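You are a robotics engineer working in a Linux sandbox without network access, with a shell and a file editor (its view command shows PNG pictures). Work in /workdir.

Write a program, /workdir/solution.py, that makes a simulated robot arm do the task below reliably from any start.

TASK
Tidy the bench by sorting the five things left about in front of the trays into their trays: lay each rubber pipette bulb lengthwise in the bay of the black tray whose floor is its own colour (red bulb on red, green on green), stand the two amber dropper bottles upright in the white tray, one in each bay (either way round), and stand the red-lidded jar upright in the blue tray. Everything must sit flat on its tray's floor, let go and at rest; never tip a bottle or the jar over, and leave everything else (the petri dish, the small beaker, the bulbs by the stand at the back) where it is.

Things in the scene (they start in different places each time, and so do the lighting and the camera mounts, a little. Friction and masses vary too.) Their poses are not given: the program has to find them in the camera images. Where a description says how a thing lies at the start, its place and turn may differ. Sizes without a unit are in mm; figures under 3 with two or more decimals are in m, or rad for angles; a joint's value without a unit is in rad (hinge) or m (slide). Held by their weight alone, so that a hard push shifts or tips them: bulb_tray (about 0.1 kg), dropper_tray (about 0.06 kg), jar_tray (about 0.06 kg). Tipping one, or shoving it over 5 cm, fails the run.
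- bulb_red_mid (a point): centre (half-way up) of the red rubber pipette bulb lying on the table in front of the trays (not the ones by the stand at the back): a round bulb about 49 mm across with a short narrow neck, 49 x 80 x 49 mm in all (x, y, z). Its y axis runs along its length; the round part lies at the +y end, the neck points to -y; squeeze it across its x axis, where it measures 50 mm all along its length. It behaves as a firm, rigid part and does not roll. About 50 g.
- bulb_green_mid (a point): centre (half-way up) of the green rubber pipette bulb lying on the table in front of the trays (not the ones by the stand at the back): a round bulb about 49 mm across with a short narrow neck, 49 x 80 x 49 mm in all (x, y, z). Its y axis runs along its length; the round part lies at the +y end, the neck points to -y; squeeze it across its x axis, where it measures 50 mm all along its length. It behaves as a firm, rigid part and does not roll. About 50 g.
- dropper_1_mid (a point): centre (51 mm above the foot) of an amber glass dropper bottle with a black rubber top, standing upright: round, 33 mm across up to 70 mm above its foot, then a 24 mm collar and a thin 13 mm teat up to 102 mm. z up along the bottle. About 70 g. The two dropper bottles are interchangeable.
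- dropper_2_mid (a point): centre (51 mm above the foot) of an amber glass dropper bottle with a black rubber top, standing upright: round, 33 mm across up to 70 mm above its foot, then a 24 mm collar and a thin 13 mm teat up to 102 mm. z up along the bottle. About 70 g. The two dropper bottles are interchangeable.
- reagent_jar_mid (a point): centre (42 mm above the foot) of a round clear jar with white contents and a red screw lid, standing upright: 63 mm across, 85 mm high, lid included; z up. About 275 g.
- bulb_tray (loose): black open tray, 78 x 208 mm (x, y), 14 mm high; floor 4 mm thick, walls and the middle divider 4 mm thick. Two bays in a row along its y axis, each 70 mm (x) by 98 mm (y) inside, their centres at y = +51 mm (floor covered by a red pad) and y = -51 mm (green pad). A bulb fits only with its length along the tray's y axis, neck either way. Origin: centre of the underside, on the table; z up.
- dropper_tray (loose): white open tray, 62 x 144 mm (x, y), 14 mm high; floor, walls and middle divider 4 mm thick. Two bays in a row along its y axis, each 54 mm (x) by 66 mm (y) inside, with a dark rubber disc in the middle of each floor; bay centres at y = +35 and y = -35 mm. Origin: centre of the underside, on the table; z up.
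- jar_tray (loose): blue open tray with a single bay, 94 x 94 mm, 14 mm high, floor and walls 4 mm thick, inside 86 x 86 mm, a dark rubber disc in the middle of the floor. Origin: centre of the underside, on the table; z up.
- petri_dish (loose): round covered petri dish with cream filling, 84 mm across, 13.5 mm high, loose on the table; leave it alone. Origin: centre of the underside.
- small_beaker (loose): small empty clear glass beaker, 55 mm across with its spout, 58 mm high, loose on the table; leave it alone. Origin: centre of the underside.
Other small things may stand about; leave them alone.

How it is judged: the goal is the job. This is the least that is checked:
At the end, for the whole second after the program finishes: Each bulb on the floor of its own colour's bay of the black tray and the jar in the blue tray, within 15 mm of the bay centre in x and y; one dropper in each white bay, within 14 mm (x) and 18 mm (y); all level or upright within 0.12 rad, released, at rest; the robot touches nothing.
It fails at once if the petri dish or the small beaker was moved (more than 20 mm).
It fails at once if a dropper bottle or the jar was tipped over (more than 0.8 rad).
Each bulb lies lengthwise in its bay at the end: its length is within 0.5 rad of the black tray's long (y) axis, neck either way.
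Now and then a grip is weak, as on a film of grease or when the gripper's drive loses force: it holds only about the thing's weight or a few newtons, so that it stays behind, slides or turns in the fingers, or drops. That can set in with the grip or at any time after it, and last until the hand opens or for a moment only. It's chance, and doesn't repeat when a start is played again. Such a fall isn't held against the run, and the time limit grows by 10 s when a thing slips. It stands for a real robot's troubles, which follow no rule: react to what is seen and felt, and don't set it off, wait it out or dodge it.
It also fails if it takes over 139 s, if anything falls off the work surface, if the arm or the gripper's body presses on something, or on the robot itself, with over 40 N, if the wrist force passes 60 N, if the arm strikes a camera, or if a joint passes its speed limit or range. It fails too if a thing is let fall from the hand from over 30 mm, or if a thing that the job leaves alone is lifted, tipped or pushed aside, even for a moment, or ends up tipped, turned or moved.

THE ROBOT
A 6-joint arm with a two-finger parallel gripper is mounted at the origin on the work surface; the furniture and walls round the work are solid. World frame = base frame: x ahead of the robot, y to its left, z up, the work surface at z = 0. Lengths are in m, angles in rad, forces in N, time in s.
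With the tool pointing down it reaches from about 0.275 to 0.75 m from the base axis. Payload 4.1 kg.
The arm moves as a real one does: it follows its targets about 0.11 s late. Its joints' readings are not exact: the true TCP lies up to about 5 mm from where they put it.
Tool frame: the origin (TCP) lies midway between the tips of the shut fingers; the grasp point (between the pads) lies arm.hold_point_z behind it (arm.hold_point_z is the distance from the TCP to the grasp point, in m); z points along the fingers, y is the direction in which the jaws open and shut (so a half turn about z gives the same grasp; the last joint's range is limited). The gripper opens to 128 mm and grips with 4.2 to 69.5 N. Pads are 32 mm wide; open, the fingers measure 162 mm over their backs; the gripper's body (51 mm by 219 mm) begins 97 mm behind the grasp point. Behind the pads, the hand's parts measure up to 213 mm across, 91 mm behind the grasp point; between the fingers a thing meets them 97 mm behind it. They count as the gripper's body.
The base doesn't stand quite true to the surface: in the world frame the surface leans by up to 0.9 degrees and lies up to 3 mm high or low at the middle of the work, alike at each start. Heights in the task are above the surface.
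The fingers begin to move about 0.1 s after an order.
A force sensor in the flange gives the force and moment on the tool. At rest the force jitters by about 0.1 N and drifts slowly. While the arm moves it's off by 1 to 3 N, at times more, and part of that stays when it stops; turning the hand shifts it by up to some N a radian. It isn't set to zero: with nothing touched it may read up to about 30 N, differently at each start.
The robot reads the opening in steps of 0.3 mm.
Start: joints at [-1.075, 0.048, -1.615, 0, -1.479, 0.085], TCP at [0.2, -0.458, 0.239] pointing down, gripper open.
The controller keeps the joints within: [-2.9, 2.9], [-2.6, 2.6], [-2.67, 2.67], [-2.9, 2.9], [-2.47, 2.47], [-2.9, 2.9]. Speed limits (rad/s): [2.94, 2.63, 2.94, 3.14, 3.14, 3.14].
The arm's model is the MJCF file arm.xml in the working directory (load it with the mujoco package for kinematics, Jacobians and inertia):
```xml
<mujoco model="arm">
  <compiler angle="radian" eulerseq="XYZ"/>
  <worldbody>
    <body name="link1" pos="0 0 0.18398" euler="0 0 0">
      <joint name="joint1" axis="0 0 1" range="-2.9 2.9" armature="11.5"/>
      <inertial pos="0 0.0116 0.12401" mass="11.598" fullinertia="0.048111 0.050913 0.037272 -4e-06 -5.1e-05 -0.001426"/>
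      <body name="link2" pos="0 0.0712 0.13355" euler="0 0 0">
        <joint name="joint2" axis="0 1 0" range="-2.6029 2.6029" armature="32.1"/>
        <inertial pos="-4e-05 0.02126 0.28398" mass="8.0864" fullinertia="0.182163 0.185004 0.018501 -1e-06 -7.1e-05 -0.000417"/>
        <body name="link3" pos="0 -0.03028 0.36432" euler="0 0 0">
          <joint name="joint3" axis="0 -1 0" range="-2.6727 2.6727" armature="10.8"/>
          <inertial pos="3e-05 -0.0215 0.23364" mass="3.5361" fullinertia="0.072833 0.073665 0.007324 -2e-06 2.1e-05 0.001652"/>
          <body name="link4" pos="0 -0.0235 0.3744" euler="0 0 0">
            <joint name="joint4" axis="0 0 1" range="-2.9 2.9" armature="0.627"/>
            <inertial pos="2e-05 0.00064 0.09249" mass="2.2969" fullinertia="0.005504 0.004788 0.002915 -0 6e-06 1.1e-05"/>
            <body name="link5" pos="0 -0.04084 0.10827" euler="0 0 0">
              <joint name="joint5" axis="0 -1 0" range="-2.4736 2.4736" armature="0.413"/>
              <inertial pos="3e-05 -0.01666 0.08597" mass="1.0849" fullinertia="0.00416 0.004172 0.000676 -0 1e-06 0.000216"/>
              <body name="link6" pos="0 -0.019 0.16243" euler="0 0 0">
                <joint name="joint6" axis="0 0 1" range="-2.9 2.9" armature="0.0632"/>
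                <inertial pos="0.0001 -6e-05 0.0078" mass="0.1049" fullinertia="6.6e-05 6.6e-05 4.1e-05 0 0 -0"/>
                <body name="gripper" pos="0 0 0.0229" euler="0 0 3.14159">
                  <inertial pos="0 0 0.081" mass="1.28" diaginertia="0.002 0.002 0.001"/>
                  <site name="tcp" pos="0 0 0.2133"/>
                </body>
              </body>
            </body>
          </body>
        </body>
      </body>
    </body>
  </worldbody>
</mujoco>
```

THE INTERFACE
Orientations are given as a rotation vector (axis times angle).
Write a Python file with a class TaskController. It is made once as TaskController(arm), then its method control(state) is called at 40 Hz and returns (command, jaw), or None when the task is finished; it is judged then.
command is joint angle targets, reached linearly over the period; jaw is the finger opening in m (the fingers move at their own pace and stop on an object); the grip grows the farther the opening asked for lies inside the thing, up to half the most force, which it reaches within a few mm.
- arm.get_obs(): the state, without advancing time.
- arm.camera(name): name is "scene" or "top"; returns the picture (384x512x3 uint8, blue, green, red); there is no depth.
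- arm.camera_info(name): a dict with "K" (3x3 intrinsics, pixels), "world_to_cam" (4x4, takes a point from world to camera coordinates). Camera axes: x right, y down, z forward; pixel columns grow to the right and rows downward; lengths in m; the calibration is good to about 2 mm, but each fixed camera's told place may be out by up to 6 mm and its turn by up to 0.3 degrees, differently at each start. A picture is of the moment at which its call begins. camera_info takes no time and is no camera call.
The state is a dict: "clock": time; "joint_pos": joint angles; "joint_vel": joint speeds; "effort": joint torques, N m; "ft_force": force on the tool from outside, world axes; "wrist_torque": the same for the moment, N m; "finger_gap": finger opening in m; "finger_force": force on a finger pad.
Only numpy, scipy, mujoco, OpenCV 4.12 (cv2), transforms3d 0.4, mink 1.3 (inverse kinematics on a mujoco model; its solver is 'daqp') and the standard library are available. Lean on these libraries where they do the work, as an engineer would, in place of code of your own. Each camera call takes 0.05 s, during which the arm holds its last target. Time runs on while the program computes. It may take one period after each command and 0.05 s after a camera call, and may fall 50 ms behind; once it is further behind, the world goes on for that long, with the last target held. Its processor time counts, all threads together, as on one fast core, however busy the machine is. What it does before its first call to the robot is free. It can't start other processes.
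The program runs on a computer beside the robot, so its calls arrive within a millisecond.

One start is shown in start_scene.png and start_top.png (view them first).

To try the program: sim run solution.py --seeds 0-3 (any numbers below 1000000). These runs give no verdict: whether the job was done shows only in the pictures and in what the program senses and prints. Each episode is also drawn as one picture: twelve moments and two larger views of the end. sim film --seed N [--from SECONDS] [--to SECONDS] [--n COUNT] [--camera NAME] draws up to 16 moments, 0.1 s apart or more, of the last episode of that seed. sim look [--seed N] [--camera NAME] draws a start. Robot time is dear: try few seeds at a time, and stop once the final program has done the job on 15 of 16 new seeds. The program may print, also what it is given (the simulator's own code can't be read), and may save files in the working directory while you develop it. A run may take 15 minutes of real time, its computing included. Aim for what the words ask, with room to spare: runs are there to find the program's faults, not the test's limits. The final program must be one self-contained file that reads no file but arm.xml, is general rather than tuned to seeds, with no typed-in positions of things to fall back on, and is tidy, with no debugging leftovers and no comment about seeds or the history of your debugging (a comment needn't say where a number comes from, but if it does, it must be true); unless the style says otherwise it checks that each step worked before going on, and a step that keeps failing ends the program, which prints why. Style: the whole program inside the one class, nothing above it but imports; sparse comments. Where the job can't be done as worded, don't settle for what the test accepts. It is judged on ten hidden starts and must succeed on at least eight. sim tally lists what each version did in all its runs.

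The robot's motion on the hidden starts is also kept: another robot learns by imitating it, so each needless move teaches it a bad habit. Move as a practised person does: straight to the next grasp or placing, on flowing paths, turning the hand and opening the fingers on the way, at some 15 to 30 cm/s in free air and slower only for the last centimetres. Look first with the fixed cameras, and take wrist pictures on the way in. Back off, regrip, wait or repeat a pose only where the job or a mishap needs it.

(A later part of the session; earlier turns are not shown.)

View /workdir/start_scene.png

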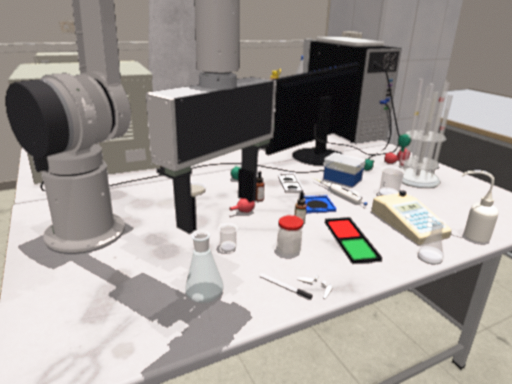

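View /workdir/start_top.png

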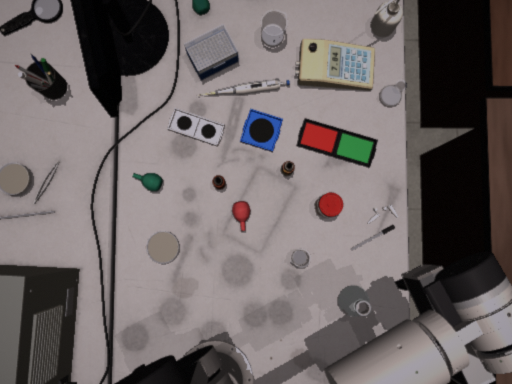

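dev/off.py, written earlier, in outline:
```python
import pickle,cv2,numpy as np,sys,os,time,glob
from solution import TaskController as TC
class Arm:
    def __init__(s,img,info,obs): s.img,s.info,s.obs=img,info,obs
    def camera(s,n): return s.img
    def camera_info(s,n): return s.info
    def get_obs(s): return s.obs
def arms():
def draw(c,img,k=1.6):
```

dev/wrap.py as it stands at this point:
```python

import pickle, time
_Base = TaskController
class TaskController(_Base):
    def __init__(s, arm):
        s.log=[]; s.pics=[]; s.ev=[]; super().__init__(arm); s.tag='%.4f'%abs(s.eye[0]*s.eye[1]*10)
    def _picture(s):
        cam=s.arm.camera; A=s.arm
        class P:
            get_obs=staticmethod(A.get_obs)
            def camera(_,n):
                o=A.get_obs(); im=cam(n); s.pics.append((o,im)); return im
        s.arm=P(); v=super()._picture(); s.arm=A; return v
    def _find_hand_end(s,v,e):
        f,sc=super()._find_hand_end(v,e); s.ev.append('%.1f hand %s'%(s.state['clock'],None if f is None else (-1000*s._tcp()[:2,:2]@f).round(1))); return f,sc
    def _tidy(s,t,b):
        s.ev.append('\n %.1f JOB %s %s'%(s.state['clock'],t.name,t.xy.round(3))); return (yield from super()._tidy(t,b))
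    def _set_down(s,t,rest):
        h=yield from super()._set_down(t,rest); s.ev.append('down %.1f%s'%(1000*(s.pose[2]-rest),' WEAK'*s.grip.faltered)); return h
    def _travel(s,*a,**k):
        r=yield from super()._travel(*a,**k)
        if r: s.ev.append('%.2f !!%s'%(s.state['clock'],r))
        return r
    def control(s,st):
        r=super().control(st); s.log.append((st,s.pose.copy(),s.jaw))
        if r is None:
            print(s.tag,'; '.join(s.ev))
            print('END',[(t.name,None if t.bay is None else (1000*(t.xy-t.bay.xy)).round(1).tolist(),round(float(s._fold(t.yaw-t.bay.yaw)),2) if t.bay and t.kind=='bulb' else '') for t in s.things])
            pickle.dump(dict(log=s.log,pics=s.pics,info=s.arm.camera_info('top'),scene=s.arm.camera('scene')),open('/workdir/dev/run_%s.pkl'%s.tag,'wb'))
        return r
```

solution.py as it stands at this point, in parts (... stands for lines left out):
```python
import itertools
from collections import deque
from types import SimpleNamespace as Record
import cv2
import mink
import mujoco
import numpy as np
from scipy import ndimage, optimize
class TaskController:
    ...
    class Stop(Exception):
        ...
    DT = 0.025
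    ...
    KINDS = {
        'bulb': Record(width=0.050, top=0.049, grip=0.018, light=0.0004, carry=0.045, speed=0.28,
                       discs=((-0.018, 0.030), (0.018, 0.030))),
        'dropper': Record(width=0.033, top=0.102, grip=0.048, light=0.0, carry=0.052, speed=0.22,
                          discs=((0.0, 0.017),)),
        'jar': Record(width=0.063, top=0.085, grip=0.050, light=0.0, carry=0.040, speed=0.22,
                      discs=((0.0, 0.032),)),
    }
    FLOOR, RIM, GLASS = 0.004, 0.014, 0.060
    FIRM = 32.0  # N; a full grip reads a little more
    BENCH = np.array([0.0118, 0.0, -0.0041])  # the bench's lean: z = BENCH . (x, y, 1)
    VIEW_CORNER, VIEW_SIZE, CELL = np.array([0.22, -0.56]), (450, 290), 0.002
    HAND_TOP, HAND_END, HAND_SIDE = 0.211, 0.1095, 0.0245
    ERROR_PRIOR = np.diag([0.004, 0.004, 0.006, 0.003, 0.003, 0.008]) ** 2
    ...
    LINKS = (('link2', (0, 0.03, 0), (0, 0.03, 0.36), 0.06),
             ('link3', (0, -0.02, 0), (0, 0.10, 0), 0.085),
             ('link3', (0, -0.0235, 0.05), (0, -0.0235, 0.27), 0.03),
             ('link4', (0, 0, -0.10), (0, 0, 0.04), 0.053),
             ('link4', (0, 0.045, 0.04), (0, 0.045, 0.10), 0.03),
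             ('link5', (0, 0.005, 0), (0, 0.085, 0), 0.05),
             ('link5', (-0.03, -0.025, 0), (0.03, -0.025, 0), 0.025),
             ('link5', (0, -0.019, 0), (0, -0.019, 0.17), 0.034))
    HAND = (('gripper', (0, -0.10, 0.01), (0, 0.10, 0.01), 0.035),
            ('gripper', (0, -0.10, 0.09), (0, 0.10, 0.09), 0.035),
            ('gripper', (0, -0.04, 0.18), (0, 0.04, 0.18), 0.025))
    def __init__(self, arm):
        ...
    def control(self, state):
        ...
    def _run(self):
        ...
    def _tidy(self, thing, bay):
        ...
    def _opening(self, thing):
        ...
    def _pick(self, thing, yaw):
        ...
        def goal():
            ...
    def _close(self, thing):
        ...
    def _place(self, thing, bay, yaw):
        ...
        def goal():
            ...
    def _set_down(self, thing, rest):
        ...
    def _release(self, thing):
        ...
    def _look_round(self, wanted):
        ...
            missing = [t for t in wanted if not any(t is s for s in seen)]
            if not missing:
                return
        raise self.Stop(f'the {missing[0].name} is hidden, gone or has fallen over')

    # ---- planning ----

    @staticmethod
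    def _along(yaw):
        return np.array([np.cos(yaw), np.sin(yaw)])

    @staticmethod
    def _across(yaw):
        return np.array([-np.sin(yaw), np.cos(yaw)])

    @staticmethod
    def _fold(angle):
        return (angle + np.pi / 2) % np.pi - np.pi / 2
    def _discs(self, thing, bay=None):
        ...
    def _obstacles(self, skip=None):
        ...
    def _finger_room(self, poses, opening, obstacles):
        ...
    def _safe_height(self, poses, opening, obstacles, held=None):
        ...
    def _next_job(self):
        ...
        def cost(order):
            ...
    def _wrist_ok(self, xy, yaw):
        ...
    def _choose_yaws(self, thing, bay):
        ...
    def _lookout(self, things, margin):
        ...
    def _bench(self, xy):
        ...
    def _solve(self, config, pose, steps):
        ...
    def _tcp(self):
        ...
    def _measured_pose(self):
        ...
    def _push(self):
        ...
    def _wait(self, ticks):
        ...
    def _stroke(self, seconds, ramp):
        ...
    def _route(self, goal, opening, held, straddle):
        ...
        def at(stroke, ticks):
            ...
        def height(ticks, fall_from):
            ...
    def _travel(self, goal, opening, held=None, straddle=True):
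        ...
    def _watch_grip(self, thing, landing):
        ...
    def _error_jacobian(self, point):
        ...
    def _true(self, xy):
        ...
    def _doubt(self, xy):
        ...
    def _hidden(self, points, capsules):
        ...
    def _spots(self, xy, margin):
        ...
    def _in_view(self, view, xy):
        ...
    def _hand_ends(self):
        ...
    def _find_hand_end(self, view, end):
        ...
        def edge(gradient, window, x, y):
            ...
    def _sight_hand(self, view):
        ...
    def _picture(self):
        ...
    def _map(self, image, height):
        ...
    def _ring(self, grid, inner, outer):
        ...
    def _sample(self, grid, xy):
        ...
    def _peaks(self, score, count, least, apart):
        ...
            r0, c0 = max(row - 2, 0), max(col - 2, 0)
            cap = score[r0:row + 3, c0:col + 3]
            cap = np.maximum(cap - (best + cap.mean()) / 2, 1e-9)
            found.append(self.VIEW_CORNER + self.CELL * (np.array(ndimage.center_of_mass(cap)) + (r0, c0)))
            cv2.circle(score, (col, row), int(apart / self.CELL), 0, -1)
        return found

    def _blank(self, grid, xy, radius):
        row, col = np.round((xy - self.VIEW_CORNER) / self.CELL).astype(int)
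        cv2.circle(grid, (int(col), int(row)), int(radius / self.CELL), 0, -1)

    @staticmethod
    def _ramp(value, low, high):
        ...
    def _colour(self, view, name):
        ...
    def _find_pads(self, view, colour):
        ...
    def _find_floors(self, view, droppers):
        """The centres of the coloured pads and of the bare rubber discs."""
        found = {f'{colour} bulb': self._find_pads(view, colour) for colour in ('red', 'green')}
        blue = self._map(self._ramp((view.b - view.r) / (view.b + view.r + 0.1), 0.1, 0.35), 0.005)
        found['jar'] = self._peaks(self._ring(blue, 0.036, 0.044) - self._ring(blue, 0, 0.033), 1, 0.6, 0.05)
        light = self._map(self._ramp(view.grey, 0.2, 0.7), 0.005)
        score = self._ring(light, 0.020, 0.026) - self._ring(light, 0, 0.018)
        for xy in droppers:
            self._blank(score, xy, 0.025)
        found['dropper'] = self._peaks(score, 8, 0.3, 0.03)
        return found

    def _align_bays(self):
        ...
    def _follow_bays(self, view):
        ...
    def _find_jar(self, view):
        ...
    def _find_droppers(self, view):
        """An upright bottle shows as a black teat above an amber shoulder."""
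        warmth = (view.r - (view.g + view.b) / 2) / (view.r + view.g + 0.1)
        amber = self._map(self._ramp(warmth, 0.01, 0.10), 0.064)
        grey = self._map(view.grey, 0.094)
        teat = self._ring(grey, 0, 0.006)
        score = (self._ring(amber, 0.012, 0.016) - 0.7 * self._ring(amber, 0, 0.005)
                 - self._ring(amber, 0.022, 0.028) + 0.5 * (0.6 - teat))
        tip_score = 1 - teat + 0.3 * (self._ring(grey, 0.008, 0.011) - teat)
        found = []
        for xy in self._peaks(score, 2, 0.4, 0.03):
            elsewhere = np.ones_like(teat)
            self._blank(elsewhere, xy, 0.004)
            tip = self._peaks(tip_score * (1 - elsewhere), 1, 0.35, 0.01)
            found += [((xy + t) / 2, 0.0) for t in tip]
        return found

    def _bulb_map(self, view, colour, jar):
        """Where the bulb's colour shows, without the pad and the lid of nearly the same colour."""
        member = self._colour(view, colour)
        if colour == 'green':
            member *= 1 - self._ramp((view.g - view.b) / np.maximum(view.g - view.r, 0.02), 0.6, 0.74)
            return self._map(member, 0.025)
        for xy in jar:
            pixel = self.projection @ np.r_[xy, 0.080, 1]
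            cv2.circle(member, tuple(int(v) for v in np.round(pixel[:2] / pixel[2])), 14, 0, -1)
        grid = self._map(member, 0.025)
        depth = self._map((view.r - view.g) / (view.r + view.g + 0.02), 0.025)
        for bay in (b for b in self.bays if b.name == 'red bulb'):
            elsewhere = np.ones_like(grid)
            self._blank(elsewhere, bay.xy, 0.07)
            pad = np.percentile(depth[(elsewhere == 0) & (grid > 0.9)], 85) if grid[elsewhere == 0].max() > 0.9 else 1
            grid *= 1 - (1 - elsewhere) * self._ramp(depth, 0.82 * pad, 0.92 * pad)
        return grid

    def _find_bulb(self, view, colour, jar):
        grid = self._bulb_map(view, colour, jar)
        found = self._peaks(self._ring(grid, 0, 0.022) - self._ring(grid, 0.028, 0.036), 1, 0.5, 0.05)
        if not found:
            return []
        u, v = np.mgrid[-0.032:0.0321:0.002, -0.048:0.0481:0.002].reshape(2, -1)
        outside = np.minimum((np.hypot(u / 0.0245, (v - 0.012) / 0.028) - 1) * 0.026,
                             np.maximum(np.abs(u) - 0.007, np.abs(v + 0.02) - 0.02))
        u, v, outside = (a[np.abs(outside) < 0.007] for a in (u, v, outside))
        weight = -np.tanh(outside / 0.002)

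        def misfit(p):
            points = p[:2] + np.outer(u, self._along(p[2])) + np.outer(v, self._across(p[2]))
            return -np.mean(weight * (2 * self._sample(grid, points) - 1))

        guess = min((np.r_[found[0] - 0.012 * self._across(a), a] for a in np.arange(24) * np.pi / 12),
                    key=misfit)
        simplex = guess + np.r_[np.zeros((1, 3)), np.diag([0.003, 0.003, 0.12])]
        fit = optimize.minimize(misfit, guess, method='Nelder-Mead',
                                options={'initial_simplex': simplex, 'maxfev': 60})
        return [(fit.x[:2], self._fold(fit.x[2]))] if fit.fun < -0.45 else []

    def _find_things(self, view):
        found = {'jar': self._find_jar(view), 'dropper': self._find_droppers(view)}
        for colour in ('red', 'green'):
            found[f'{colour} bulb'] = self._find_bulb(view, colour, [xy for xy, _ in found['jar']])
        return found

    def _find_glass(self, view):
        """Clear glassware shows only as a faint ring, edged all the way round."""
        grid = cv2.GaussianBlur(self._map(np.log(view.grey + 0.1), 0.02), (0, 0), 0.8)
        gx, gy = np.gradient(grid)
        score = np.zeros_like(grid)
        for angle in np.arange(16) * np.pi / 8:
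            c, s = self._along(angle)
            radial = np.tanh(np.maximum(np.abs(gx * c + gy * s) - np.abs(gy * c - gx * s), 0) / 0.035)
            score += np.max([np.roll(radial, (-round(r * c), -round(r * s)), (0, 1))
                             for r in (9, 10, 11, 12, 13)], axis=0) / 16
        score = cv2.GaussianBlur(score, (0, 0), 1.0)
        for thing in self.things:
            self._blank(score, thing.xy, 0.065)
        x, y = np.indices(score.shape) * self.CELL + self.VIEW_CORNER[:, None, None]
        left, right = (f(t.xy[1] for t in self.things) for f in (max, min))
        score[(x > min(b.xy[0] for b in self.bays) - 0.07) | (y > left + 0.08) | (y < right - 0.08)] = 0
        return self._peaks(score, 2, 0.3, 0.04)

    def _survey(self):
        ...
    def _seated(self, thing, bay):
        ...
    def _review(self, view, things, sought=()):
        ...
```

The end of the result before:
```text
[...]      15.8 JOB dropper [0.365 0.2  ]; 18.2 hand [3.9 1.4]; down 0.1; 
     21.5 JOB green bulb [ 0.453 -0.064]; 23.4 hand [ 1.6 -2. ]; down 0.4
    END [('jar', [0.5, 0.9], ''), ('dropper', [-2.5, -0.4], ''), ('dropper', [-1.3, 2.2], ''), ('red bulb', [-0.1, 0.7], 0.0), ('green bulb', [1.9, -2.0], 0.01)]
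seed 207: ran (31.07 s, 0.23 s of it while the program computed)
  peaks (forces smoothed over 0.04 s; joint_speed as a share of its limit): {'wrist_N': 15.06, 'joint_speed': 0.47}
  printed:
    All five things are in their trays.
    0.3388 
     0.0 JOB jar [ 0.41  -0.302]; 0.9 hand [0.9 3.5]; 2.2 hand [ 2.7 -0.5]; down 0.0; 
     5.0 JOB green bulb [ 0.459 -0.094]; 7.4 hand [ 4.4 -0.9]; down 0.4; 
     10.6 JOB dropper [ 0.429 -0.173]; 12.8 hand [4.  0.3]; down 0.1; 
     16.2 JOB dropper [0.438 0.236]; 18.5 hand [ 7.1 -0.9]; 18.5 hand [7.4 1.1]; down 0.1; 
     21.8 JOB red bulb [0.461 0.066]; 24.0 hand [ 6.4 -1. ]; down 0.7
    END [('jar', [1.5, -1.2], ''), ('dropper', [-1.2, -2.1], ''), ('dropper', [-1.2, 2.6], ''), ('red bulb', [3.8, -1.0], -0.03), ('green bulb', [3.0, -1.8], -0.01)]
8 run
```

```bash
cd /workdir; ls -t pics | head -8; sim film --seed 200 --from 23 --to 29.3 --n 16; sim look --seed 200 --camera top
cat > dev/rb.py <<'E'
from off import *
o=[]
for f in sys.argv[1:]:
    R=pickle.load(open(f,'rb'));a=Arm(R['pics'][0][1],R['info'],R['pics'][0][0]);c=TC(a);c._survey()
    a.obs,a.img=R['pics'][-1];v=c._picture();b=[b for b in c.bays if b.name=='red bulb'][0];r,k=((b.xy-c.VIEW_CORNER)/c.CELL).astype(int)
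    g=[c._map(a.img,.025)]+[cv2.cvtColor((255*x.clip(0,1)).astype(np.uint8),8) for x in(c._map((v.r-v.g)/(v.r+v.g+.02),.025)*1.3,c._bulb_map(v,'red',[]),c._bulb_map(v,'green',[]))]
    o.append(cv2.resize(np.vstack([x[r-30:r+30,k-85:k+35] for x in g]),None,fx=2.7,fy=2.7));print(c._find_bulb(v,'red',[]),b.xy)
o+=[o[0]*0]*(-len(o)%6)
cv2.imwrite('dev/rb.png',np.vstack([np.hstack(o[k:k+6]) for k in range(0,len(o),6)]))
E
python dev/rb.py dev/run_* dev/old/run_0.3522.pkl dev/old/run_0.3109.pkl
```

View /workdir/dev/rb.png

```text
film_30_207.png
film_30_206.png
film_30_205.png
film_30_204.png
film_30_203.png
film_30_202.png
film_30_201.png
film_30_200.png
picture: /workdir/pics/part_0_200.png
picture: /workdir/pics/look_43.png
[(array([ 0.57675696, -0.34851242]), np.float64(0.035936634117907484))] [ 0.57249855 -0.34468684]
[(array([0.5865336 , 0.18991923]), np.float64(0.1784539067364157))] [0.58522196 0.18543529]
[] [ 0.51235283 -0.32034165]
[(array([0.66998762, 0.11681808]), np.float64(-0.0005106098465734732))] [0.66797956 0.11560468]
[(array([0.57544584, 0.09034894]), np.float64(0.21996221738107047))] [0.57356215 0.09046909]
[(array([ 0.5895657 , -0.20658757]), np.float64(-0.04442259866067544))] [ 0.58792752 -0.20518255]
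[(array([ 0.67761121, -0.15019774]), np.float64(-0.04472977788454724))] [ 0.67379319 -0.14921088]
[(array([ 0.67700551, -0.14327612]), np.float64(0.03656861432408842))] [ 0.67721275 -0.14599456]
[(array([0.54391934, 0.15585893]), np.float64(0.30865148598523895))] [0.54371778 0.15336322]
```

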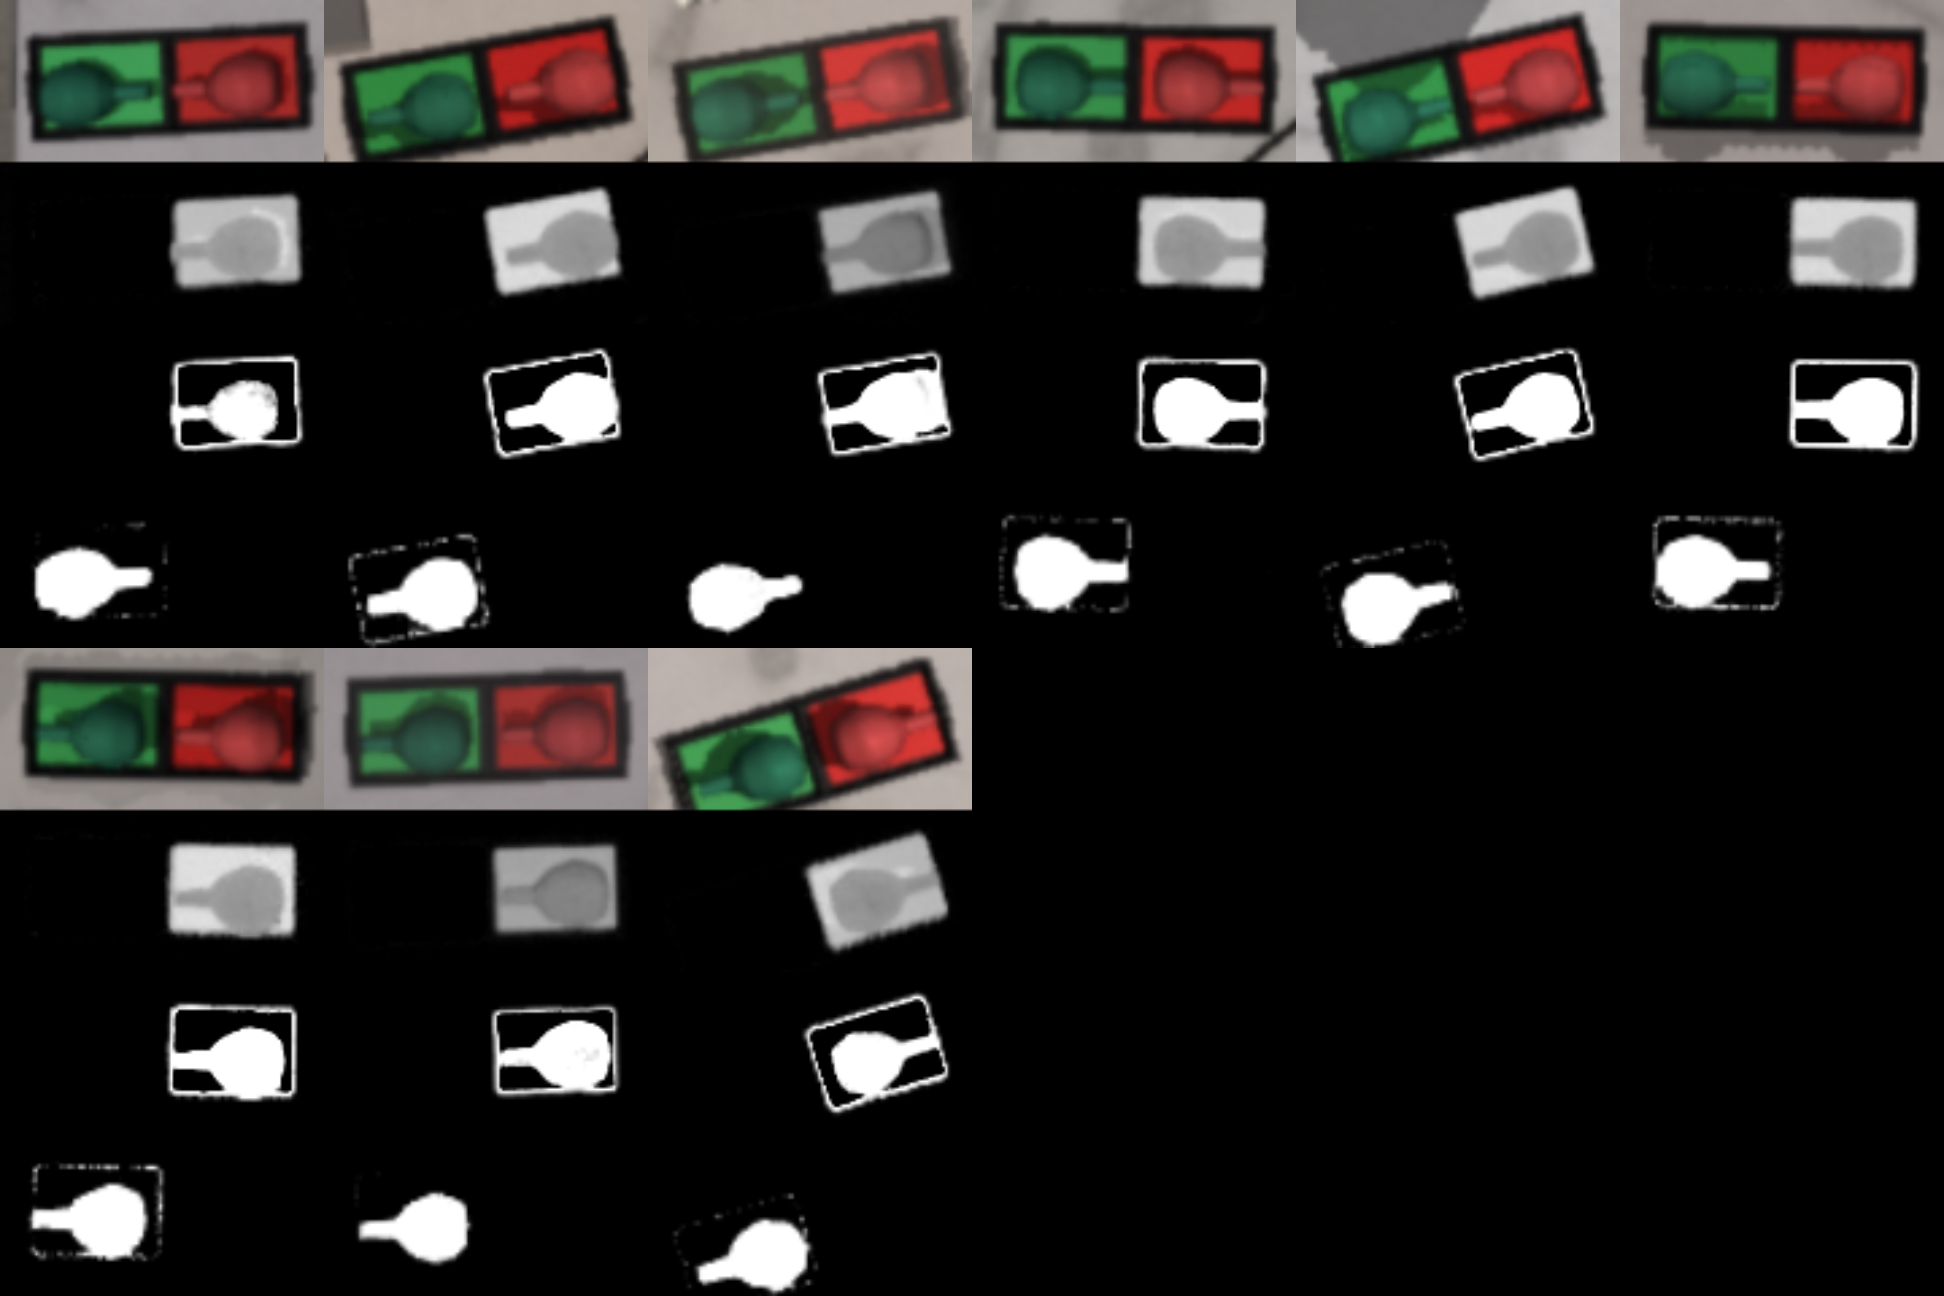

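View /workdir/pics/part_0_200.png

View /workdir/pics/film_30_200.png

View /workdir/pics/look_43.png

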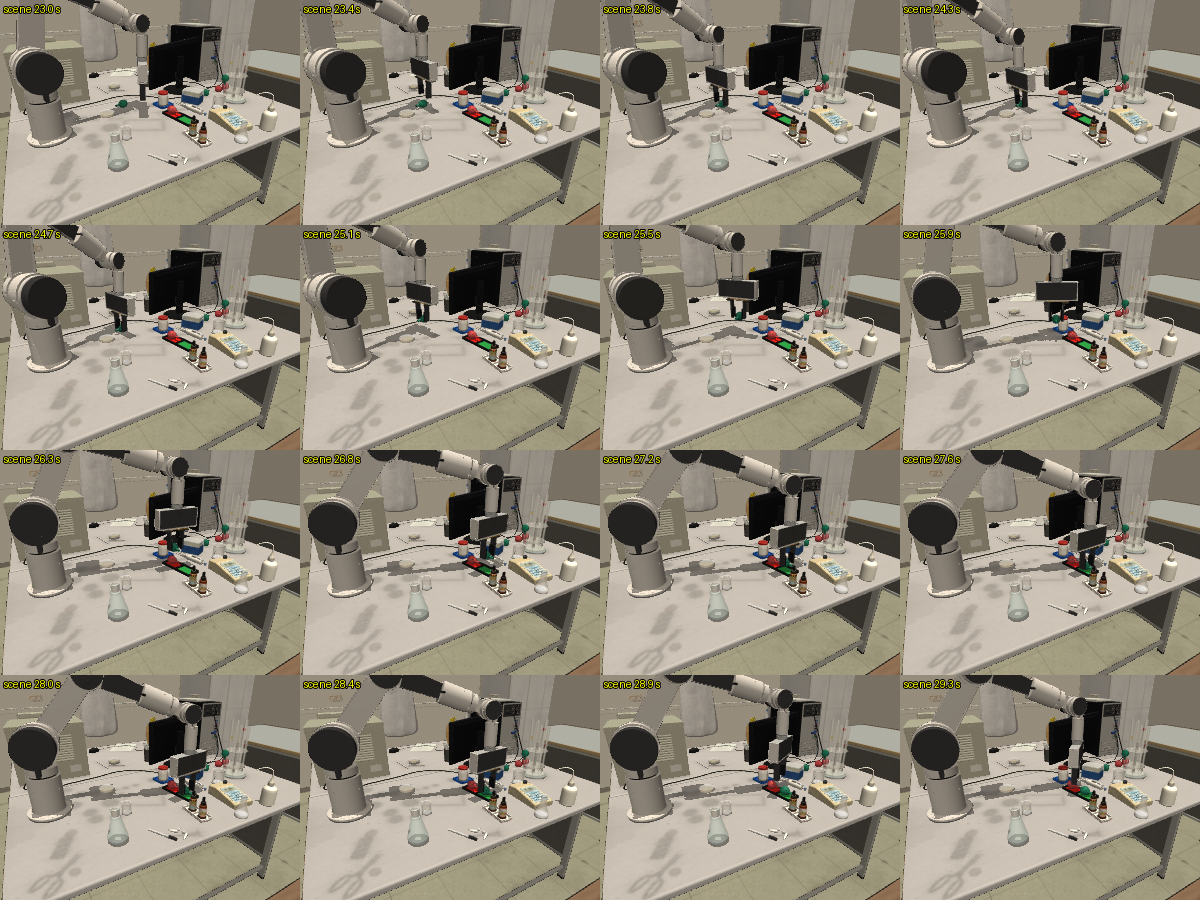

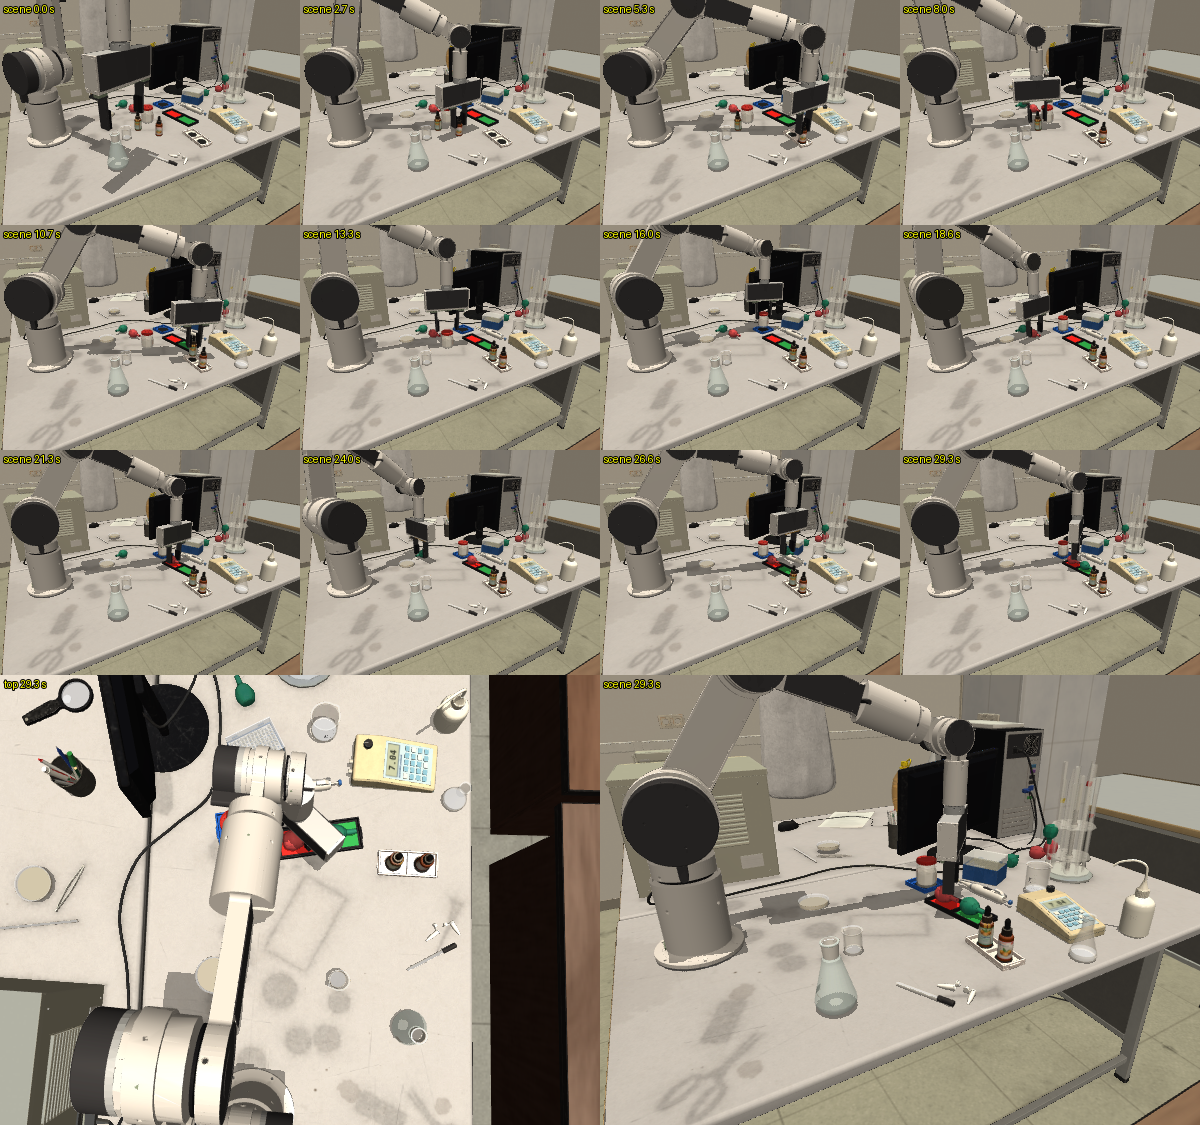

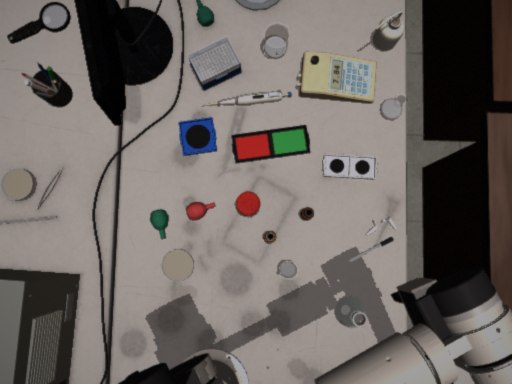

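```bash
cd /workdir; python - <<'E'
s=open('solution.py').read()
def between(a,b,new):
    global s
    i=s.index(a);j=s.index(b,i) if b else len(s);s=s[:i]+new+s[j:]
def rep(a,b):
    global s
    assert s.count(a)==1,a;s=s.replace(a,b)
between("    def _bulb_map(","    def _find_bulb(",'''    def _bulb_map(self, view, colour, jar):
        """Where the bulb's colour shows, without the pad and the lid of nearly the same colour."""
        member = self._colour(view, colour)
        if colour == 'green':
            member *= 1 - self._ramp((view.g - view.b) / np.maximum(view.g - view.r, 0.02), 0.6, 0.74)
        for xy in jar:
            pixel = self.projection @ np.r_[xy, 0.080, 1]
            cv2.circle(member, tuple(int(v) for v in np.round(pixel[:2] / pixel[2])), 14, 0, -1)
        grid = self._map(member, 0.025)
        for bay in self.bays:
            if colour == 'red' and bay.name == 'red bulb':
                # The pad is the deeper red, once the glare seen on the black walls is taken off.
                near, r, g = self._near(bay.xy, 0.07), self._map(view.r, 0.025), self._map(view.g, 0.025)
                if (grid[near] > 0.9).any():
                    glare = 0.7 * np.percentile(r[near], 4)
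                    depth = (r - g) / np.maximum(r + g - 2 * glare, 0.05)
                    pad = np.percentile(depth[near & (grid > 0.9)], 80)
                    grid *= 1 - near * self._ramp(depth, 0.82 * pad, 0.92 * pad)
        return cv2.morphologyEx(grid, cv2.MORPH_OPEN, np.ones((3, 3)))

''')
between("    def _blank(","    @staticmethod\n    def _ramp",'''    def _near(self, xy, radius):
        mask = np.zeros(self.VIEW_SIZE[::-1], np.uint8)
        row, col = np.round((xy - self.VIEW_CORNER) / self.CELL).astype(int)
        return cv2.circle(mask, (int(col), int(row)), round(radius / self.CELL), 1, -1) > 0

''')
rep("self._blank(score, xy, 0.025)","score[self._near(xy, 0.025)] = 0")
rep("self._blank(score, thing.xy, 0.065)","score[self._near(thing.xy, 0.065)] = 0")
rep('''            elsewhere = np.ones_like(teat)
            self._blank(elsewhere, xy, 0.004)
''','')
rep("tip_score * (1 - elsewhere)","tip_score * self._near(xy, 0.004)")
between("        guess = min(","    def _find_things(",'''        guesses = [np.r_[found[0] - 0.012 * self._across(a), a] for a in np.arange(24) * np.pi / 12]
        steps = np.r_[np.zeros((1, 3)), np.diag([0.003, 0.003, 0.12])]
        fit = min((optimize.minimize(misfit, guess, method='Nelder-Mead',
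                                     options={'initial_simplex': guess + steps, 'maxfev': 50})
                   for guess in sorted(guesses, key=misfit)[:3]), key=lambda f: f.fun)
        return [(fit.x[:2], self._fold(fit.x[2]))] if fit.fun < -0.5 else []

''')
rep("return -np.mean(weight * (2 * self._sample(grid, points) - 1))","return -weight @ (2 * self._sample(grid, points) - 1) / np.abs(weight).sum()")
open('solution.py','w').write(s)
w=open('dev/wrap.py').read()
w=w.replace("s.arm=A; return v","s.arm=A; s.dump(None); return v")
w=w.replace("            pickle.dump(dict(log=s.log,pics=s.pics,info=s.arm.camera_info('top'),scene=s.arm.camera('scene')),open('/workdir/dev/run_%s.pkl'%s.tag,'wb'))\n        return r","            s.dump(s.arm.camera('scene'))\n        return r\n    def dump(s,sc):\n        pickle.dump(dict(log=s.log if sc is not None else [],pics=s.pics,info=s.arm.camera_info('top'),scene=sc),open('/workdir/dev/run_%s.pkl'%s.tag,'wb'))")
open('dev/wrap.py','w').write(w)
E
cat > dev/m3.py <<'E'
from off import *
import solution
from scipy import optimize
F=[];mn=optimize.minimize
def m(*a,**k): r=mn(*a,**k);F.append(r.fun);return r
optimize.minimize=m
for f in sorted(glob.glob('dev/run_*')+glob.glob('dev/old/run_*')):
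    R=pickle.load(open(f,'rb'));a=Arm(R['pics'][0][1],R['info'],R['pics'][0][0]);c=TC(a);c._survey();print(f[-10:-4],end=' ')
    for col in('red','green'):
      b=[b for b in c.bays if b.name==col+' bulb'][0];t=[t for t in c.things if t.name==b.name][0];print('|',end='')
      for a.obs,a.img in R['pics']:
        v=c._picture()
        if not(c._in_view(v,b.xy) and c._in_view(v,t.xy)): continue
        F.clear();r=c._find_bulb(v,col,[x for x,_ in c._find_jar(v)]);q=min(F+[0])
        if r and np.linalg.norm(r[0][0]-b.xy)<.03: print('[%.2f %.0f %.2f]'%(-q,1000*np.linalg.norm(r[0][0]-b.xy),c._fold(r[0][1]-b.yaw)),end='')
        else: print(' %.2f'%-q,end='')
    print()
Q=[]
for n,a in arms():
    F.clear();TC(a)._survey();Q+=[min(F[:3]),min(F[3:])]
print(np.sort(Q)[-6:],np.median(Q))
E
python dev/m3.py; python dev/rb.py dev/run_* dev/old/run_0.3522.pkl dev/old/run_0.3109.pkl >/dev/null
```

View /workdir/dev/rb.png

```text
0.2599 | 0.90 0.90[0.85 3 0.03][0.85 3 0.03][0.86 3 0.03]| 0.88 0.88[0.86 1 0.02][0.86 1 0.03][0.86 1 0.03]
0.2607 | 0.88[0.63 7 0.01][0.63 7 0.00][0.63 7 0.00][0.63 7 0.00]| 0.88 0.88 0.88[0.82 3 0.02][0.83 3 0.02]
0.2670 | 0.89 0.89 0.89[0.54 9 -0.17][0.53 9 -0.16]| 0.89 0.89[0.84 4 0.03]
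0.2826 | 0.87 0.87 0.87[0.66 4 -0.08][0.65 4 -0.08]| 0.88[0.85 1 -0.01][0.85 1 -0.01][0.85 1 -0.01][0.86 1 -0.01]
0.2974 | 0.89 0.89[0.82 1 0.04][0.83 1 0.03][0.82 1 0.04][0.82 1 0.04]| 0.88[0.82 3 0.01][0.83 2 0.01][0.82 3 0.01][0.82 3 0.01]
0.3056 | 0.87 0.88[0.61 5 -0.09][0.62 4 -0.06][0.73 4 -0.03]| 0.87 0.87 0.87 0.87 0.87[0.88 1 -0.00]
0.3109 | 0.89 0.89 0.89[0.67 5 0.07]| 0.88 0.88 0.88 0.88[0.85 3 -0.01]
0.3265 | 0.89[0.66 5 -0.06][0.71 5 -0.06][0.66 5 -0.06]| 0.87 0.87 0.87 0.87 0.87[0.84 2 -0.02]
0.3522 | 0.84[0.55 3 -0.01][0.55 3 -0.04][0.55 2 0.00][0.54 3 -0.04][0.55 3 -0.04][0.55 3 -0.03]| 0.83 0.83 0.83 0.83 0.84[0.87 4 -0.00]
0.2311 | 0.88 0.88[0.50 11 -0.22] 0.50 0.50| 0.87 0.87 0.87 0.87[0.81 5 0.04]
0.2575 | 0.88 0.88[0.92 5 -0.00]| 0.88 0.87 0.87[0.77 3 -0.02][0.81 3 -0.01]
0.2746 | 0.85[0.86 2 0.00][0.85 2 0.01][0.85 2 0.00][0.85 2 0.01][0.85 2 0.00][0.85 2 0.01][0.85 2 0.00]| 0.78 0.78 0.78 0.79 0.79[0.88 3 0.02][0.87 3 0.01][0.87 3 0.01]
0.2973 | 0.90 0.90[0.84 3 0.05][0.84 3 0.05]| 0.88 0.88 0.88 0.88 0.88[0.79 2 0.02]
0.3247 | 0.89 0.89 0.88[0.89 2 -0.02][0.91 1 0.00]| 0.87 0.89 0.89[0.85 2 0.03][0.84 2 0.03]
0.3264 | 0.89 0.89 0.89[0.91 1 -0.01][0.90 1 -0.01]| 0.87 0.87 0.87 0.88[0.80 3 0.02]
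0.3388 | 0.89 0.89 0.89 0.89 0.89| 0.88 0.88 0.89[0.76 4 -0.02]
[-0.80804265 -0.78614706 -0.75224011 -0.7501429  -0.74839747 -0.69420106] -0.8810371250694695
```

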